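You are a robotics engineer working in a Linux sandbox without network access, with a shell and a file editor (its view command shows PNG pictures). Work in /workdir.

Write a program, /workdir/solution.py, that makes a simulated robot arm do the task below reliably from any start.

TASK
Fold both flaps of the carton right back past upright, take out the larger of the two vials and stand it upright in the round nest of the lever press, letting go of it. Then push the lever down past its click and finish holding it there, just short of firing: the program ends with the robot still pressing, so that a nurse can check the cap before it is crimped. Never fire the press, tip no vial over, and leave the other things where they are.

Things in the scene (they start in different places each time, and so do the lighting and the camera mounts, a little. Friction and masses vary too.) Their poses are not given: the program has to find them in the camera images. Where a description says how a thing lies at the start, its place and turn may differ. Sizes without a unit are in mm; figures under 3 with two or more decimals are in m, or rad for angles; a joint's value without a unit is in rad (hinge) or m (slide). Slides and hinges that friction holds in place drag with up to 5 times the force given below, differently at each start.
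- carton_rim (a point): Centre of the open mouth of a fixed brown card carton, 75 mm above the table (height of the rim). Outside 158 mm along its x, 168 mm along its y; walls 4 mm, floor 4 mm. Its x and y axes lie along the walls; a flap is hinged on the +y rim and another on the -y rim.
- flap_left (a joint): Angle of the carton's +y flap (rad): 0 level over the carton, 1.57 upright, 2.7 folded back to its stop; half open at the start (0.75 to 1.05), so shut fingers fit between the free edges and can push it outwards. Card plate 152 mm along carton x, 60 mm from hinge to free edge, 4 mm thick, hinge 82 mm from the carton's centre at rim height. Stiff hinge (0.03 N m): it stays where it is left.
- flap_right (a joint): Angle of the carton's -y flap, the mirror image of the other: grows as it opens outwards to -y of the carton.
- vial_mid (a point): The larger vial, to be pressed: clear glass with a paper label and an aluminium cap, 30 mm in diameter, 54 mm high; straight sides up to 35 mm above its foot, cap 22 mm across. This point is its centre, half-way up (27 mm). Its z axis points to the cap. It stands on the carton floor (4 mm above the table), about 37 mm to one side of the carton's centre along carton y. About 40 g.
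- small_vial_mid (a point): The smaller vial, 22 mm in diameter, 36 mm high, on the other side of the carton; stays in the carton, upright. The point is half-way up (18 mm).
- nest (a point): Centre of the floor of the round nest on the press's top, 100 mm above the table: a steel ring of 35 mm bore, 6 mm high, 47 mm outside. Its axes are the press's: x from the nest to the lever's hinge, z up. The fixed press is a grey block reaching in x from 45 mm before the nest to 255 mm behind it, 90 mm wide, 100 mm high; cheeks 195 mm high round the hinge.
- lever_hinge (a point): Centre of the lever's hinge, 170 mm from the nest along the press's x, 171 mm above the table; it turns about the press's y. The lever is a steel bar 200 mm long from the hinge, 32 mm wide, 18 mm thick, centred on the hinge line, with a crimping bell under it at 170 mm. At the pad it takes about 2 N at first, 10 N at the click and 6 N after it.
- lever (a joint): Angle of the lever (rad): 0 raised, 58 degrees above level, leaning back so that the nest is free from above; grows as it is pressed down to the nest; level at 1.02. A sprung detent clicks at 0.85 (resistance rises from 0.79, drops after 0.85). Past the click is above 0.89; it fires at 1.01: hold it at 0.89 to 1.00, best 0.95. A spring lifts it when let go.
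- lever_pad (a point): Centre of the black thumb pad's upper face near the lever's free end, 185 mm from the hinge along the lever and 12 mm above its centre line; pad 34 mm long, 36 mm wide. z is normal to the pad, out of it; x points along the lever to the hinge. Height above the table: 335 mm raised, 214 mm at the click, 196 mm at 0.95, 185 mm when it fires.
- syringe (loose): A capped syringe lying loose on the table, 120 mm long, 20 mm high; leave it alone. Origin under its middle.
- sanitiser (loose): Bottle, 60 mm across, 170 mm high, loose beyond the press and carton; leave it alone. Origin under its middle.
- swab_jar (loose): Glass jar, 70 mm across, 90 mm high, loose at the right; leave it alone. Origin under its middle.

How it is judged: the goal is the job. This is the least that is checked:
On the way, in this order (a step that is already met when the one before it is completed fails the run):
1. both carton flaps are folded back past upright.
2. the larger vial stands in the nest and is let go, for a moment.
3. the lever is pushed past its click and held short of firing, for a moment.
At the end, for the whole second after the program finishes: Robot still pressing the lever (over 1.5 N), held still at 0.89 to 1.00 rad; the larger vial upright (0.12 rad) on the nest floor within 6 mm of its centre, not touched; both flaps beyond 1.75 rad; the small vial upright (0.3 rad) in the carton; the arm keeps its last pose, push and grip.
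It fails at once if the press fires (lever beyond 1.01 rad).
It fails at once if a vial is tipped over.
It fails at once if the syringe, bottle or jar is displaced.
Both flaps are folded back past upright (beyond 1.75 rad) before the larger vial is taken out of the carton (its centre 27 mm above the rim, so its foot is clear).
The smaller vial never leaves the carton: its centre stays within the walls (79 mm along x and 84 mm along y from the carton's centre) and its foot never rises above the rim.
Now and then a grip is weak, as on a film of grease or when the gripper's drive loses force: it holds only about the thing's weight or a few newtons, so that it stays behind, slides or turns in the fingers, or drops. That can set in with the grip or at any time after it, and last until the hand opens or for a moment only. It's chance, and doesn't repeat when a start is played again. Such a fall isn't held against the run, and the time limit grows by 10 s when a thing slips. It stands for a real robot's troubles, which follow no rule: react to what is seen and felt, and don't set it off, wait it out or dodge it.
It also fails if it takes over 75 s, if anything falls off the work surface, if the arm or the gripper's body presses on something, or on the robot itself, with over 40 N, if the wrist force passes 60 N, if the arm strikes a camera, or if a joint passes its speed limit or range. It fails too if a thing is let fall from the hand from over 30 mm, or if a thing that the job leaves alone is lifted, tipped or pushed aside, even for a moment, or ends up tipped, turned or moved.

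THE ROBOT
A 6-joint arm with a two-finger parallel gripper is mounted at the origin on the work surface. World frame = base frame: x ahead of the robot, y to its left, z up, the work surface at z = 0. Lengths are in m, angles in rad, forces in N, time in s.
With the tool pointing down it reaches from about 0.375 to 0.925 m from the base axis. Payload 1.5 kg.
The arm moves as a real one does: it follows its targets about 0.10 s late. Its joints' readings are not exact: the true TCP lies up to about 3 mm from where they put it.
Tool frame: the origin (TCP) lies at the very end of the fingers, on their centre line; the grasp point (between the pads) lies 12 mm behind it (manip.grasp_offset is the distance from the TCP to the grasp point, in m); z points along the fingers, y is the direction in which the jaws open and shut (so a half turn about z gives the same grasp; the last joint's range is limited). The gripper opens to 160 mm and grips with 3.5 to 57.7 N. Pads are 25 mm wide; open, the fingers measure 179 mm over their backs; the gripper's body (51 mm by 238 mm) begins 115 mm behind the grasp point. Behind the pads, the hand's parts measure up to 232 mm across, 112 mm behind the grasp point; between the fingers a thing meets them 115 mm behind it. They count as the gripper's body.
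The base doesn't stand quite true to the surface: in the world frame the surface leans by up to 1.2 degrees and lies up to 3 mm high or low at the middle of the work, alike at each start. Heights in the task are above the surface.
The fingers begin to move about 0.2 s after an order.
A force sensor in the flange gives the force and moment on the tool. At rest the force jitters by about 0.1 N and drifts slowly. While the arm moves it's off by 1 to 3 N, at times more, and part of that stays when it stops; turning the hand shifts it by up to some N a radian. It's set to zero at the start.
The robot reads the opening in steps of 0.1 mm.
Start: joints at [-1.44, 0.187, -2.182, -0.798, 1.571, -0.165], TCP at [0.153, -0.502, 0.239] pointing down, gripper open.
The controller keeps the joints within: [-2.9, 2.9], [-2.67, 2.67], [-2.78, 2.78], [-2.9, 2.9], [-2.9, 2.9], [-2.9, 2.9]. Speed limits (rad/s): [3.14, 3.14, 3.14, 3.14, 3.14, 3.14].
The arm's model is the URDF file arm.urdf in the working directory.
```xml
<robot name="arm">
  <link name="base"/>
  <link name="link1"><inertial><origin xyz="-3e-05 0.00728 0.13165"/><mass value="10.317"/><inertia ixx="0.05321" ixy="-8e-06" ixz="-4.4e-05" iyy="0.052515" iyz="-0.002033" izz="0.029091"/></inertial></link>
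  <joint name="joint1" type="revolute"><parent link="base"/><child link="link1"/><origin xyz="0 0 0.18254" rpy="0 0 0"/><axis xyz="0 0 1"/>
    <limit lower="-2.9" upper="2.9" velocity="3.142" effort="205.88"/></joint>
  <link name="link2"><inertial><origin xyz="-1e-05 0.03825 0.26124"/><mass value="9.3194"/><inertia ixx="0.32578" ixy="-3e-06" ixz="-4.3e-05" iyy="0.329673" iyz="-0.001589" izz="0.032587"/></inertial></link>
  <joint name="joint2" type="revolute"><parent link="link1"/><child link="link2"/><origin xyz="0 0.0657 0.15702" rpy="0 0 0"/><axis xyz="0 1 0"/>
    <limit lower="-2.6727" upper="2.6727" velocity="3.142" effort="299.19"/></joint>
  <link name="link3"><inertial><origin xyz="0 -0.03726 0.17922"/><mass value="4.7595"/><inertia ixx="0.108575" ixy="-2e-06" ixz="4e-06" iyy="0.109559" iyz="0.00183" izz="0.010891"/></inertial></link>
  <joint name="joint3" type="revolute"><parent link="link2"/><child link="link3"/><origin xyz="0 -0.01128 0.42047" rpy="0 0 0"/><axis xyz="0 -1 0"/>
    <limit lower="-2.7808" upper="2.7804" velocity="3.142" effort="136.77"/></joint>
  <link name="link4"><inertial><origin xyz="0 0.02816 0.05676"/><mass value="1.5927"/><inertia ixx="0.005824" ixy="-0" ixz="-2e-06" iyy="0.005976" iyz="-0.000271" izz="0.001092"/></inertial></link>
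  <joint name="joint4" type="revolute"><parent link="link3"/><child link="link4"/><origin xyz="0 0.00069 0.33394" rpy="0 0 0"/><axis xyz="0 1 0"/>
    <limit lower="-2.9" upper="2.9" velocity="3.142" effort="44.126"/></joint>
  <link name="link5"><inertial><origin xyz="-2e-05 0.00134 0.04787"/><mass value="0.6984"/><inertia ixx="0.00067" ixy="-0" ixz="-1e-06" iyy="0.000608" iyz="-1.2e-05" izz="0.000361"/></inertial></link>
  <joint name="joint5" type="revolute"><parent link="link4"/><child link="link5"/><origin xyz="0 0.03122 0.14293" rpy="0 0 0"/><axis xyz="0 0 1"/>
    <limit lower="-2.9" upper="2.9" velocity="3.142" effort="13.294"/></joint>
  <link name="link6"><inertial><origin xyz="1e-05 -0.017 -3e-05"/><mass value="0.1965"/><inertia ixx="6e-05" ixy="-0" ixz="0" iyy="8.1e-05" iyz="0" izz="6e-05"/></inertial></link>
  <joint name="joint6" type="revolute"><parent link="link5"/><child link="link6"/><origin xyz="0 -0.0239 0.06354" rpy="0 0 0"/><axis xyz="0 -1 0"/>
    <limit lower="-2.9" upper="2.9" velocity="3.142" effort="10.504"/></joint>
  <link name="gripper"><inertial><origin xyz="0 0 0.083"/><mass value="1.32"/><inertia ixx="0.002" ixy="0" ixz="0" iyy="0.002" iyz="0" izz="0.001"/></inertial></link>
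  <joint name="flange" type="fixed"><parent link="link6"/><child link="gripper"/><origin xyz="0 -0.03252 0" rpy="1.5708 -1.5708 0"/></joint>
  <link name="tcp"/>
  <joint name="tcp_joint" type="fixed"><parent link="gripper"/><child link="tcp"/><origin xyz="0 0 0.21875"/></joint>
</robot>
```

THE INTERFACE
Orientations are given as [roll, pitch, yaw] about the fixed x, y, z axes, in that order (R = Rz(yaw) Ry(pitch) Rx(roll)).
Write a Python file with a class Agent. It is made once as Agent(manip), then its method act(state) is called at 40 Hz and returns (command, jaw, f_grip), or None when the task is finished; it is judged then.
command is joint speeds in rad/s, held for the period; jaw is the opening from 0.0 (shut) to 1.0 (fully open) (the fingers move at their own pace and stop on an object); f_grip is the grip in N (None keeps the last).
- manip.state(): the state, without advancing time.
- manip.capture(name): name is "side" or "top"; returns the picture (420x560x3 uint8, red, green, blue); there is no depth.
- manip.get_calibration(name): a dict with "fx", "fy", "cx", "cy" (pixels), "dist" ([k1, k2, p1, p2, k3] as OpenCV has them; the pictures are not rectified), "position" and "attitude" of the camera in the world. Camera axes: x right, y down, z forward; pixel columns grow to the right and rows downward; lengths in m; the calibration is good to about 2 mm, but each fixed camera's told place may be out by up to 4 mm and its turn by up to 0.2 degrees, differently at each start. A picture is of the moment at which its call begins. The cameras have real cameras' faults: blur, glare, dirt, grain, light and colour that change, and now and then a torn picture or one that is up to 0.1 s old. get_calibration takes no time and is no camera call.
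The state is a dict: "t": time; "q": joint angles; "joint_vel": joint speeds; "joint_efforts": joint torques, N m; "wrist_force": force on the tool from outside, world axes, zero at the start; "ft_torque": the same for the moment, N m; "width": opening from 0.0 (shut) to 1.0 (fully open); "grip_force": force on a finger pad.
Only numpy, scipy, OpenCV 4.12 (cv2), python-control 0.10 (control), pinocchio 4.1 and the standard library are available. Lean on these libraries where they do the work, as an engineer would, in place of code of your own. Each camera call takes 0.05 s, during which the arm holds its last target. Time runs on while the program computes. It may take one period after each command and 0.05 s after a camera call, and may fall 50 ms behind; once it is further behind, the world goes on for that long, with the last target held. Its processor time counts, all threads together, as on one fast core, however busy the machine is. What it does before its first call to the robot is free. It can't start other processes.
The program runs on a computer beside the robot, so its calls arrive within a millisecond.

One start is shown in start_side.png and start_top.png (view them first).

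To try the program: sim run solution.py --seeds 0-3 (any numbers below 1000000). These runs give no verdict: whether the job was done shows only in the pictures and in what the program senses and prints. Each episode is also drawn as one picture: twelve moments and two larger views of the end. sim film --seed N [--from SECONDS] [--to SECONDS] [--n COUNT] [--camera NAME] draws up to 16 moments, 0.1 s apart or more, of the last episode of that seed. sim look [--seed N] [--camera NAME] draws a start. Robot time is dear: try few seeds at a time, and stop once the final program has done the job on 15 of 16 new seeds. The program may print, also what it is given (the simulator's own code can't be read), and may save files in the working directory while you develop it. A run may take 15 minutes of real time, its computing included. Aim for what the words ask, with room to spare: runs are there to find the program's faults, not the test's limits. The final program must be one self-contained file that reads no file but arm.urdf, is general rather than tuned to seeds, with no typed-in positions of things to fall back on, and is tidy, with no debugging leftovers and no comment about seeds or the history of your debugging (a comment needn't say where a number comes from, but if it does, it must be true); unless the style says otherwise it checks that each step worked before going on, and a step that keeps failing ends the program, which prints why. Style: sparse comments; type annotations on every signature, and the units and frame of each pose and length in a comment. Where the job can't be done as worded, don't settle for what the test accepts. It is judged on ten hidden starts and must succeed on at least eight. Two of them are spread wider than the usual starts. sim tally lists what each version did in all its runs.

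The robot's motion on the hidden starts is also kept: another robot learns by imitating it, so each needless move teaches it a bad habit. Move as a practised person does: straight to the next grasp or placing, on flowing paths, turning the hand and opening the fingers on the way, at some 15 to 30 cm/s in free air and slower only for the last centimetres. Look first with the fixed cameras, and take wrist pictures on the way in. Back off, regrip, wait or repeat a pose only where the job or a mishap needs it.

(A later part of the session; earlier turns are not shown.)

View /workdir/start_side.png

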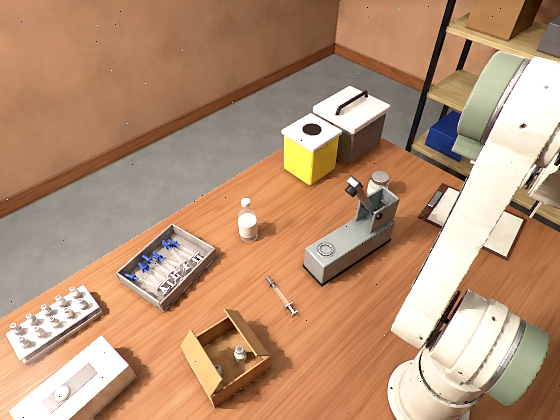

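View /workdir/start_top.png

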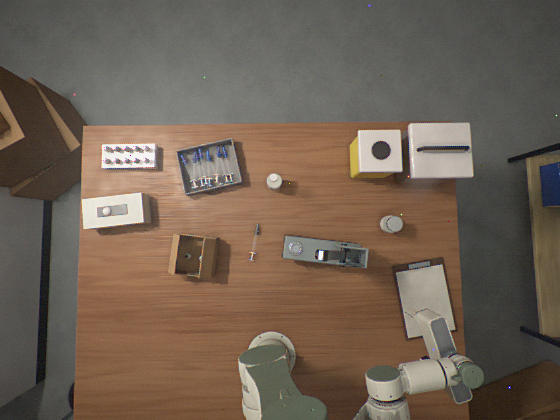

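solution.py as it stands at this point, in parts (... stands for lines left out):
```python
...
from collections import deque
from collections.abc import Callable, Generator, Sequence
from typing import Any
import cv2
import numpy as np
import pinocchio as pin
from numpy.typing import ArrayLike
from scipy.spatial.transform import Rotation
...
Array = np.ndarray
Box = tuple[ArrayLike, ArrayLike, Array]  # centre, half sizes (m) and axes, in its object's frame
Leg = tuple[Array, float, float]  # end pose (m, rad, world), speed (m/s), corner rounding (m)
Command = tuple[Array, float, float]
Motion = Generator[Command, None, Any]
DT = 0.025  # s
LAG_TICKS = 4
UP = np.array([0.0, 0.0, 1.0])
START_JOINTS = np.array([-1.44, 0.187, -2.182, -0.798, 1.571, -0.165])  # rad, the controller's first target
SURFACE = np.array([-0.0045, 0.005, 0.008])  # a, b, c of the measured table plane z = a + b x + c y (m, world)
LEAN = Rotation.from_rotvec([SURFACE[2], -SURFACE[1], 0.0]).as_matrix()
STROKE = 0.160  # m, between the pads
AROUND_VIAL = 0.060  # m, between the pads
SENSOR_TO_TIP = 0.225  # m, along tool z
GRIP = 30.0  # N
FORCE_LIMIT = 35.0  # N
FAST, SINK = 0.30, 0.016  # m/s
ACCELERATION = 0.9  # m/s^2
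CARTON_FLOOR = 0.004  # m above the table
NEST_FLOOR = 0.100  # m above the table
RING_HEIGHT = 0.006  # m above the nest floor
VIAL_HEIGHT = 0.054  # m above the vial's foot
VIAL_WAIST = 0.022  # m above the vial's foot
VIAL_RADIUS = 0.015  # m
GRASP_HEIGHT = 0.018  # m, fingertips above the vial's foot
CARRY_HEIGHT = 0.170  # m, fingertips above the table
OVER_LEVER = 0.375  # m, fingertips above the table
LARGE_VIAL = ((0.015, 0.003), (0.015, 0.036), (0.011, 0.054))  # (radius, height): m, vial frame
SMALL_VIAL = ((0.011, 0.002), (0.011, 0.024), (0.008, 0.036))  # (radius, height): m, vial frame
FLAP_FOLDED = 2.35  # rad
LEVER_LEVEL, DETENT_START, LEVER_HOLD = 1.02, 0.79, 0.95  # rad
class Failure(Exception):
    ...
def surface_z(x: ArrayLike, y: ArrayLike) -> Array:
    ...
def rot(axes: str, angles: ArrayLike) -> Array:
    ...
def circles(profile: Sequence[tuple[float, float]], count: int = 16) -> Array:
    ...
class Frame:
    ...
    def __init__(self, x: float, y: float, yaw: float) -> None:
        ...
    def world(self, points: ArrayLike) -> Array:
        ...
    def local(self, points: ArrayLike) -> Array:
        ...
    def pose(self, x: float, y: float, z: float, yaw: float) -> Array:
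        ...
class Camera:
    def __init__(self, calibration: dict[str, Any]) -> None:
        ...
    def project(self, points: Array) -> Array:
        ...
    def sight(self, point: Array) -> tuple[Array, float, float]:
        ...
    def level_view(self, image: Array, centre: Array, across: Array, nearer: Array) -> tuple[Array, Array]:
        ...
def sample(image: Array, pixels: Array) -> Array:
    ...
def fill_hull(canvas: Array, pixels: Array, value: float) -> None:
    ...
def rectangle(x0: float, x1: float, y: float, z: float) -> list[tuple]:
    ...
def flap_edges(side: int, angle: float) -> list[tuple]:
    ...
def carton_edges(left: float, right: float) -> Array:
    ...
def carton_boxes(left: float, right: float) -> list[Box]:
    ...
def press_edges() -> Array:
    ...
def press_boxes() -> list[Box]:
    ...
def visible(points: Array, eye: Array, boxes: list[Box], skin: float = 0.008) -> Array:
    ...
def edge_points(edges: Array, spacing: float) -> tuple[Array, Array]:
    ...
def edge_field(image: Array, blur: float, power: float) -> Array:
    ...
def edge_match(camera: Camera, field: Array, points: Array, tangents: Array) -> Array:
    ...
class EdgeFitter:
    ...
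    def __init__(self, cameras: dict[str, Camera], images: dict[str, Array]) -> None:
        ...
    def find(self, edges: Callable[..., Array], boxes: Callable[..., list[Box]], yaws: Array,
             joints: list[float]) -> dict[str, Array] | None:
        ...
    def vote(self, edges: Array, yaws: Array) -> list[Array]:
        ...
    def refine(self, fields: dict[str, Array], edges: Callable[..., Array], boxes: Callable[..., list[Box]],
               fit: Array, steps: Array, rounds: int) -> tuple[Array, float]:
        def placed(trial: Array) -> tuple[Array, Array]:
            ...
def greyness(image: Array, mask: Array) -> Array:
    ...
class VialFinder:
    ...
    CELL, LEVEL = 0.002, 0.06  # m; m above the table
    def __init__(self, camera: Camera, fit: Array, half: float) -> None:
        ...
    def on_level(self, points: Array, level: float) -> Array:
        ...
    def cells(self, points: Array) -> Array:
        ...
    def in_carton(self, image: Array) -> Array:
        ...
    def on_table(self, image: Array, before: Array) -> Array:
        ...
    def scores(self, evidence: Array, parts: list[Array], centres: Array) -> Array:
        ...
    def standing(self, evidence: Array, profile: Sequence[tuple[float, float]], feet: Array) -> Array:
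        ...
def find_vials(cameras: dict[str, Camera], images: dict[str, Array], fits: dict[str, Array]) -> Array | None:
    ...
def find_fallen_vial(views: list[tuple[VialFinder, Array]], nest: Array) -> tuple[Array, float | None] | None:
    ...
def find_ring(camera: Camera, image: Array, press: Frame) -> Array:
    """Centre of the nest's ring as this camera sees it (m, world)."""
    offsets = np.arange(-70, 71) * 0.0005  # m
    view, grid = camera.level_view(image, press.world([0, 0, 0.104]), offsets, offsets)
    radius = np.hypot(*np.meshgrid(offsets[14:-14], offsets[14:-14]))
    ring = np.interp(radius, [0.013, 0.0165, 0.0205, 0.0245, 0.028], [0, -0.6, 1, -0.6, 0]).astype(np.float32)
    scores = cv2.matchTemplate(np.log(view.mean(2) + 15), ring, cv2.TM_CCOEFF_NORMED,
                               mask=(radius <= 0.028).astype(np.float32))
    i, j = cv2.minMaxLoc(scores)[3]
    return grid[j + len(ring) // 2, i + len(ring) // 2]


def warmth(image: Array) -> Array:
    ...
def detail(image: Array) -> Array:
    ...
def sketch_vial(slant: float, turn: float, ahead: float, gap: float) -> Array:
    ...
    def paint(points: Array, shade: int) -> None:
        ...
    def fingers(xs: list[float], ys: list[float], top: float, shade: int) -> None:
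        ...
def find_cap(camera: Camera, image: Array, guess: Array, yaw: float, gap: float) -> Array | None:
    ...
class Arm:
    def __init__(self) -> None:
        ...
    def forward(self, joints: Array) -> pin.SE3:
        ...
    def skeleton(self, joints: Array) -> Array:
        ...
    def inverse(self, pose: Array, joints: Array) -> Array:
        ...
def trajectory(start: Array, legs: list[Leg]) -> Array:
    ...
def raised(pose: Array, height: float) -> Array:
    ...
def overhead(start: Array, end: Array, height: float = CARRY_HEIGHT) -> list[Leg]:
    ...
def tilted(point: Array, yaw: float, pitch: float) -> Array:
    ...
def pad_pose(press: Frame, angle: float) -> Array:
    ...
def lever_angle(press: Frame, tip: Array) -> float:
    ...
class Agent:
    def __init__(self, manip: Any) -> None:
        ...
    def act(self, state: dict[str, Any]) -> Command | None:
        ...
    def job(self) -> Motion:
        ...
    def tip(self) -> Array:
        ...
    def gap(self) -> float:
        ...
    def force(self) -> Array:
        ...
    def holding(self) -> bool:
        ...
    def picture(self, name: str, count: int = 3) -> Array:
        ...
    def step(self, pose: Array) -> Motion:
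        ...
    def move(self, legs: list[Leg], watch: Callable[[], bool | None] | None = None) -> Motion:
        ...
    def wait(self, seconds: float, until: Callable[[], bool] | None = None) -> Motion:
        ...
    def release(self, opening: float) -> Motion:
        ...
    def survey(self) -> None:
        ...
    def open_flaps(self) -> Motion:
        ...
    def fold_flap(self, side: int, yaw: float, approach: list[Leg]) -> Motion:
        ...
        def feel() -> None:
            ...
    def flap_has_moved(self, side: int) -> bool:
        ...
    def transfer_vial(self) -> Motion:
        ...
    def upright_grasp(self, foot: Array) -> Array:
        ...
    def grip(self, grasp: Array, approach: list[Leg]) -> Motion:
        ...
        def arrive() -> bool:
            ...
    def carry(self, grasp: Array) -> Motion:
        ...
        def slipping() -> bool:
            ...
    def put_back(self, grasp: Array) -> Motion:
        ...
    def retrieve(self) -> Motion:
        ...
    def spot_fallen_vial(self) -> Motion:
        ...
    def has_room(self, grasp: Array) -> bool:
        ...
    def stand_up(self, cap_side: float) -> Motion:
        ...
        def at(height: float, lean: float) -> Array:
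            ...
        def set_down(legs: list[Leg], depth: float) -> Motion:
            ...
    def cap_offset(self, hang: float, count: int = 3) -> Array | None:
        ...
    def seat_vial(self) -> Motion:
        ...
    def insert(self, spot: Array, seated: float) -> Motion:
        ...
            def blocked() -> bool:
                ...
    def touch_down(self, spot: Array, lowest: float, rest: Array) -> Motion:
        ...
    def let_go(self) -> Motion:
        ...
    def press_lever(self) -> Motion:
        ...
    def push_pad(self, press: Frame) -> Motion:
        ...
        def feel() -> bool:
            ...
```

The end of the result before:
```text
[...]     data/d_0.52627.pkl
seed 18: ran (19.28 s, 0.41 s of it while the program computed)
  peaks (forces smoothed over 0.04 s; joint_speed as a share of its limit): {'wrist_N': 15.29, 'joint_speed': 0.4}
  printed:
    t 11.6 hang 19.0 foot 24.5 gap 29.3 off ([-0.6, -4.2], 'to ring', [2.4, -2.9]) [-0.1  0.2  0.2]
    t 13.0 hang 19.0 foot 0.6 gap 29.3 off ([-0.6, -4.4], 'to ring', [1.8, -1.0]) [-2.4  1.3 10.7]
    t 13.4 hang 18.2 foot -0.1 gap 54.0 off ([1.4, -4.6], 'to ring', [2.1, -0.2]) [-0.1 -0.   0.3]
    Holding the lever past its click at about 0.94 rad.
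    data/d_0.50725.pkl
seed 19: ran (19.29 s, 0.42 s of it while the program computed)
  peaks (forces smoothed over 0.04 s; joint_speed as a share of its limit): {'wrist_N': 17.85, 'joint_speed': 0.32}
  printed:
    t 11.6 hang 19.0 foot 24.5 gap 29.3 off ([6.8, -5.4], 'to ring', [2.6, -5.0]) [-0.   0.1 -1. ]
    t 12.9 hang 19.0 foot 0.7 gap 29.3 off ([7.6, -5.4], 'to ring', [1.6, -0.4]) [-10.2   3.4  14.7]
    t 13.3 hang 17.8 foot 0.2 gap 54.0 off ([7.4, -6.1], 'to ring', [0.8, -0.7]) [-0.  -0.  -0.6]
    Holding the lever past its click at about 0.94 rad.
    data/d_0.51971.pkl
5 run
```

```bash
cd /workdir; sed -i 's/press.world(\[0, 0, 0.104\])/press.world([0, 0, 0.105])/' solution.py; python3 - <<'E'
from solution import *
import pickle,glob,ast
for f in sorted(glob.glob('data/d_*')):
    d=pickle.load(open(f,'rb')); out=[]; A=np.arange(1.3,2.8,.02); fi={n:edge_field(d['end'][n].astype(np.float32),.7,.75) for n in d['cal']}
    for side in(1,-1):
        S=np.zeros(len(A))
        for n in fi:
            C=Frame(*d['fits'][n][:3]); cam=Camera(d['cal'][n])
            for i,a in enumerate(A):
                p,t=edge_points(np.array(flap_edges(side,a)),.005); S[i]+=edge_match(cam,fi[n],C.world(p),t@C.axes.T).mean()
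        out.append('%.2f'%A[S.argmax()])
    print(*out,end=' | ')
for n in ast.walk(ast.parse(open('solution.py').read())):
    if isinstance(n,ast.FunctionDef) and (n.returns is None or any(a.annotation is None and a.arg!='self' for a in n.args.args)): print('unannotated',n.name)
E
echo; sim run solution.py --seeds 1000-1007
```

```text
2.40 2.40 | 2.48 2.28 | 2.36 2.36 | 2.40 2.32 | 2.50 2.38 | 2.48 2.28 | 2.50 2.36 | 2.46 2.30 | 2.32 2.42 | 2.46 2.32 | 2.52 2.32 | 2.40 2.38 | 2.50 2.32 | 2.42 2.40 | 2.42 2.32 | 2.50 2.38 | 2.40 2.32 | 2.38 2.40 | 2.42 2.32 | 
seed 1000: ran (18.69 s, 0.42 s of it while the program computed)
  peaks (forces smoothed over 0.04 s; joint_speed as a share of its limit): {'wrist_N': 13.63, 'joint_speed': 0.45}
  printed:
    Holding the lever past its click at about 0.94 rad.
seed 1001: ran (18.11 s, 0.41 s of it while the program computed)
  peaks (forces smoothed over 0.04 s; joint_speed as a share of its limit): {'wrist_N': 15.02, 'joint_speed': 0.33}
  printed:
    Holding the lever past its click at about 0.95 rad.
seed 1002: ran (18.17 s, 0.44 s of it while the program computed)
  peaks (forces smoothed over 0.04 s; joint_speed as a share of its limit): {'wrist_N': 14.86, 'joint_speed': 0.34}
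  printed:
    Holding the lever past its click at about 0.95 rad.
seed 1003: ran (18.78 s, 0.46 s of it while the program computed)
  peaks (forces smoothed over 0.04 s; joint_speed as a share of its limit): {'wrist_N': 15.31, 'joint_speed': 0.36}
  printed:
    Holding the lever past its click at about 0.95 rad.
seed 1004: ran (18.83 s, 0.38 s of it while the program computed)
  peaks (forces smoothed over 0.04 s; joint_speed as a share of its limit): {'wrist_N': 15.87, 'joint_speed': 0.35}
  printed:
    Holding the lever past its click at about 0.95 rad.
seed 1005: ran (19.29 s, 0.37 s of it while the program computed)
  peaks (forces smoothed over 0.04 s; joint_speed as a share of its limit): {'wrist_N': 14.54, 'joint_speed': 0.44}
  printed:
    Holding the lever past its click at about 0.95 rad.
seed 1006: ran (17.98 s, 0.41 s of it while the program computed)
  peaks (forces smoothed over 0.04 s; joint_speed as a share of its limit): {'wrist_N': 12.96, 'joint_speed': 0.42}
  printed:
    Holding the lever past its click at about 0.95 rad.
seed 1007: ran (18.88 s, 0.41 s of it while the program computed)
  peaks (forces smoothed over 0.04 s; joint_speed as a share of its limit): {'wrist_N': 15.25, 'joint_speed': 0.43}
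  printed:
    Holding the lever past its click at about 0.94 rad.
seed 1000 drawn, picture: /workdir/pics/film_62_1000.png
seed 1001 drawn, picture: /workdir/pics/film_62_1001.png
seed 1002 drawn, picture: /workdir/pics/film_62_1002.png
seed 1003 drawn, picture: /workdir/pics/film_62_1003.png
seed 1004 drawn, picture: /workdir/pics/film_62_1004.png
seed 1005 drawn, picture: /workdir/pics/film_62_1005.png
seed 1006 drawn, picture: /workdir/pics/film_62_1006.png
seed 1007 drawn, picture: /workdir/pics/film_62_1007.png
8 run
```

```bash
cd /workdir; sim run solution.py --seeds 1008-1015 | grep -v drawn; python3 - <<'E'
import cv2,numpy as np,glob
for k,rg in enumerate((range(1000,1008),range(1008,1016))):
    T=[]
    for s in rg:
        im=cv2.imread(glob.glob('pics/film_*_%d.png'%s)[0])
        a=cv2.resize(im[75:225,65:235],(306,270),interpolation=cv2.INTER_CUBIC); b=cv2.resize(im[525:675,365:535],(306,270),interpolation=cv2.INTER_CUBIC); c=cv2.resize(im[825:1125,730:1070],(306,270),interpolation=cv2.INTER_AREA)
        cv2.putText(a,str(s),(3,15),0,.5,(0,255,255)); T.append(np.hstack([a,b,c]))
    cv2.imwrite('pics/m%d.png'%k,np.vstack([np.hstack(T[i:i+2]) for i in range(0,8,2)]))
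E
```

View /workdir/pics/m0.png

View /workdir/pics/m1.png

```text
seed 1008: ran (18.82 s, 0.47 s of it while the program computed)
  peaks (forces smoothed over 0.04 s; joint_speed as a share of its limit): {'wrist_N': 16.61, 'joint_speed': 0.34}
  printed:
    Holding the lever past its click at about 0.95 rad.
seed 1009: ran (18.6 s, 0.42 s of it while the program computed)
  peaks (forces smoothed over 0.04 s; joint_speed as a share of its limit): {'wrist_N': 14.86, 'joint_speed': 0.33}
  printed:
    Holding the lever past its click at about 0.95 rad.
seed 1010: ran (19.37 s, 0.42 s of it while the program computed)
  peaks (forces smoothed over 0.04 s; joint_speed as a share of its limit): {'wrist_N': 16.63, 'joint_speed': 0.3}
  printed:
    Holding the lever past its click at about 0.94 rad.
seed 1011: ran (18.62 s, 0.42 s of it while the program computed)
  peaks (forces smoothed over 0.04 s; joint_speed as a share of its limit): {'wrist_N': 13.9, 'joint_speed': 0.3}
  printed:
    Holding the lever past its click at about 0.95 rad.
seed 1012: ran (20.02 s, 0.42 s of it while the program computed)
  peaks (forces smoothed over 0.04 s; joint_speed as a share of its limit): {'wrist_N': 17.84, 'joint_speed': 0.33}
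  printed:
    Holding the lever past its click at about 0.94 rad.
seed 1013: ran (18.82 s, 0.42 s of it while the program computed)
  peaks (forces smoothed over 0.04 s; joint_speed as a share of its limit): {'wrist_N': 14.23, 'joint_speed': 0.34}
  printed:
    Holding the lever past its click at about 0.94 rad.
seed 1014: ran (22.19 s, 0.42 s of it while the program computed)
  peaks (forces smoothed over 0.04 s; joint_speed as a share of its limit): {'wrist_N': 14.62, 'joint_speed': 0.33}
  printed:
    The grip on the vial failed.
    Holding the lever past its click at about 0.95 rad.
seed 1015: ran (19.27 s, 0.42 s of it while the program computed)
  peaks (forces smoothed over 0.04 s; joint_speed as a share of its limit): {'wrist_N': 14.42, 'joint_speed': 0.31}
  printed:
    Holding the lever past its click at about 0.94 rad.
8 run
```

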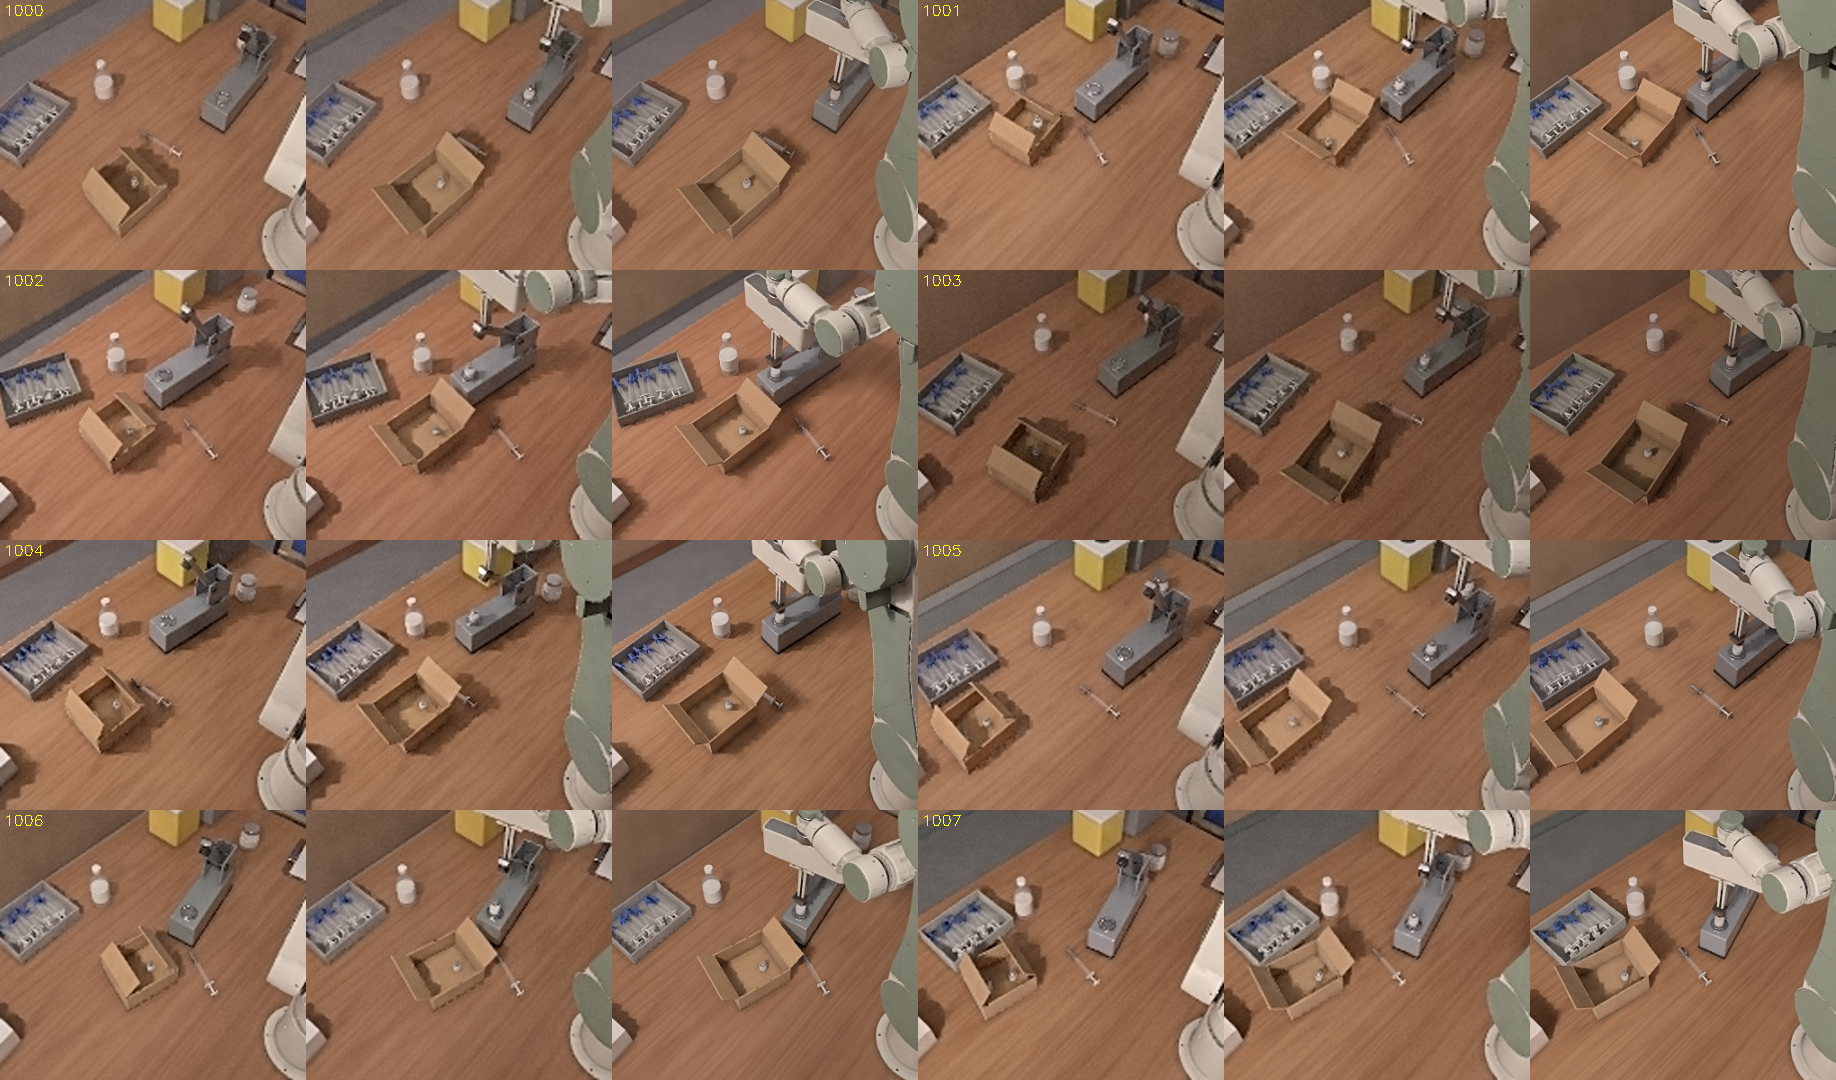

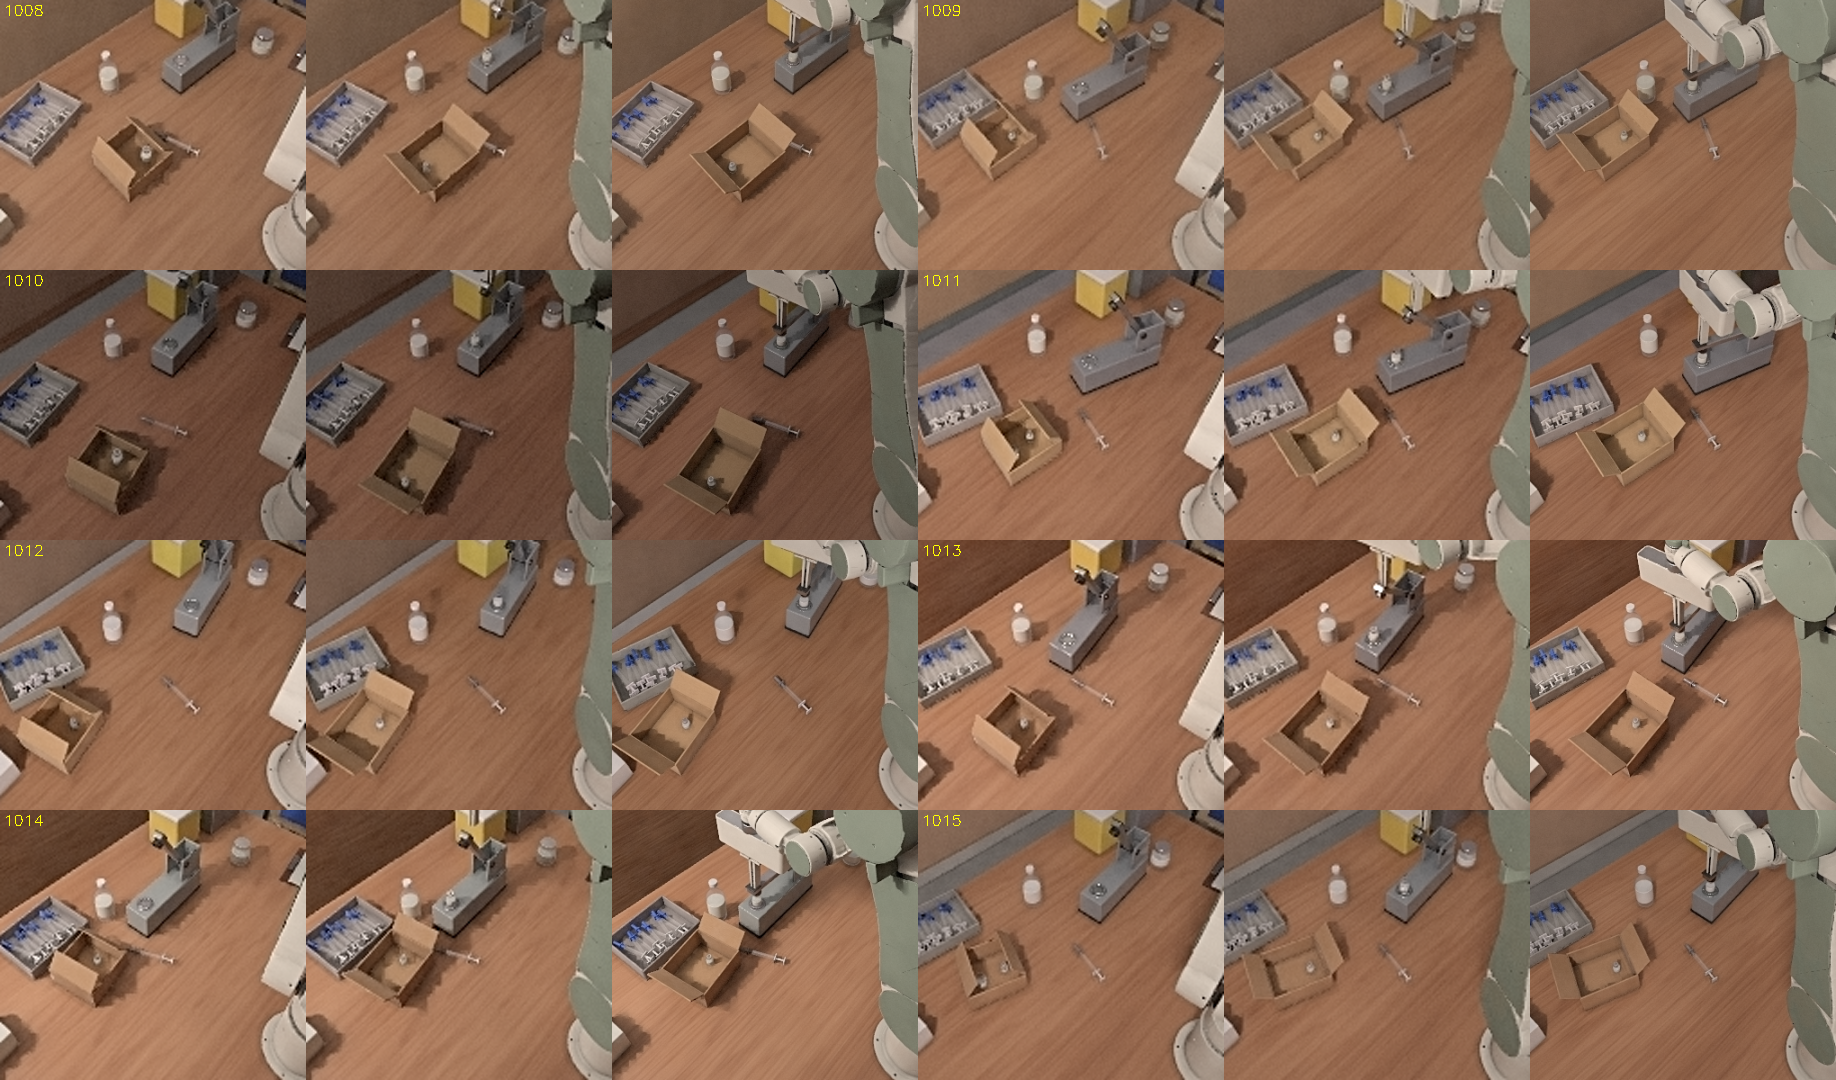

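```bash
cd /workdir; sim film --seed 1014 --from 8.2 --to 13 --n 12; cp pics/$(ls -t pics | head -1) pics/f.png; mkdir -p /tmp/scratch; for f in *.py res.pkl data __pycache__; do [ $f != solution.py ] && mv $f /tmp/scratch/; done; ls; sim tally | tail -25; grep -n -i -e seed -e pickle -e debug solution.py
```

View /workdir/pics/f.png

```text
picture: /workdir/pics/part_1_1014.png
arm.urdf
pics
solution.py
start_side.png
start_top.png
versions 1-3: 22 runs
version 4, proto.py: 4 runs, on seeds 0-3; peak wrist force 26 N, highest fall 0 mm, largest shift of a thing to be left alone 0 mm
version 5, dev.py: 6 runs, on seeds 1-6; peak wrist force 17 N, highest fall 0 mm, largest shift of a thing to be left alone 0 mm
version 6, dev.py: 8 runs, on seeds 4-11; peak wrist force 17 N, highest fall 0 mm, largest shift of a thing to be left alone 0 mm
version 7, drop.py: 2 runs, on seeds 8,10; peak wrist force 5 N, highest fall 110 mm, largest shift of a thing to be left alone 0 mm
version 8, drop.py: 2 runs, on seeds 8,10; peak wrist force 16 N, highest fall 123 mm, largest shift of a thing to be left alone 0 mm
version 9, x.py: 1 runs, on seeds 12; peak wrist force 13 N, highest fall 0 mm, largest shift of a thing to be left alone 0 mm
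version 10, x.py: 1 runs, on seeds 9; peak wrist force 18 N, highest fall 0 mm, largest shift of a thing to be left alone 0 mm
version 11, x.py: 1 runs, on seeds 13; peak wrist force 15 N, highest fall 1 mm, largest shift of a thing to be left alone 0 mm
version 12, x.py: 1 runs, on seeds 14; peak wrist force 5 N, highest fall 58 mm, largest shift of a thing to be left alone 0 mm
version 13, x.py: 1 runs, on seeds 14; peak wrist force 14 N, highest fall 48 mm, largest shift of a thing to be left alone 0 mm
version 14, dev.py: 5 runs, on seeds 15-19; peak wrist force 18 N, highest fall 0 mm, largest shift of a thing to be left alone 0 mm
version 15, solution.py as it stands: 16 runs, on seeds 1000-1015; peak wrist force 18 N, highest fall 0 mm, largest shift of a thing to be left alone 0 mm
mv: cannot stat '__pycache__': No such file or directory
```

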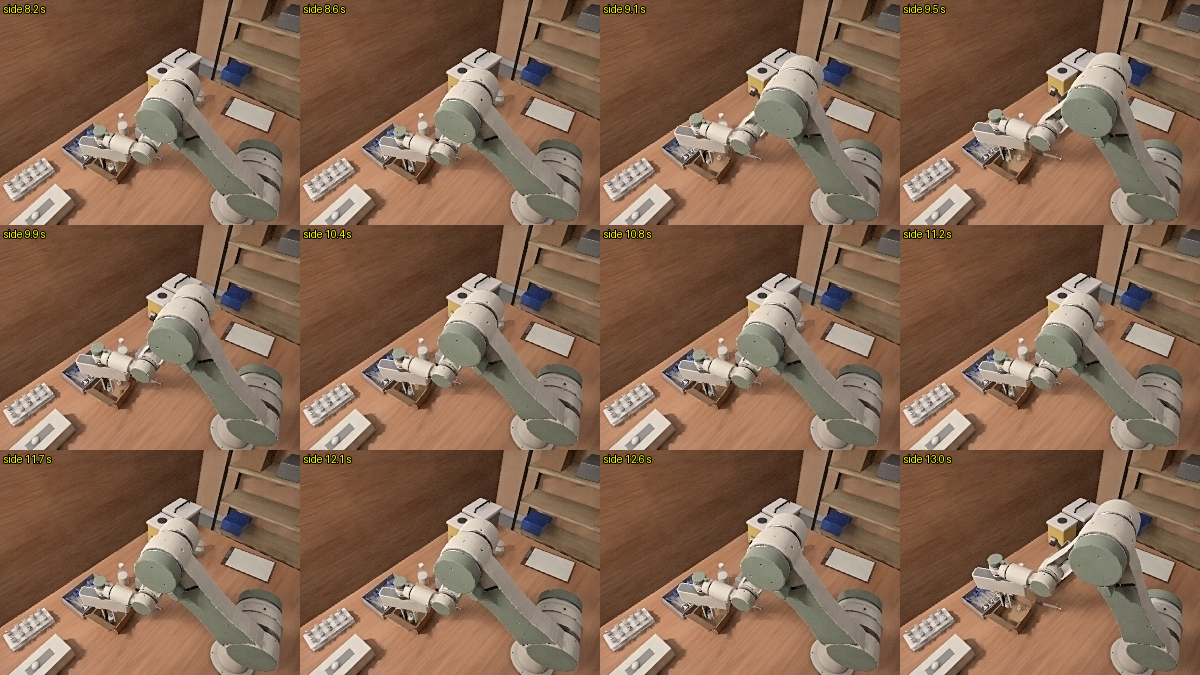

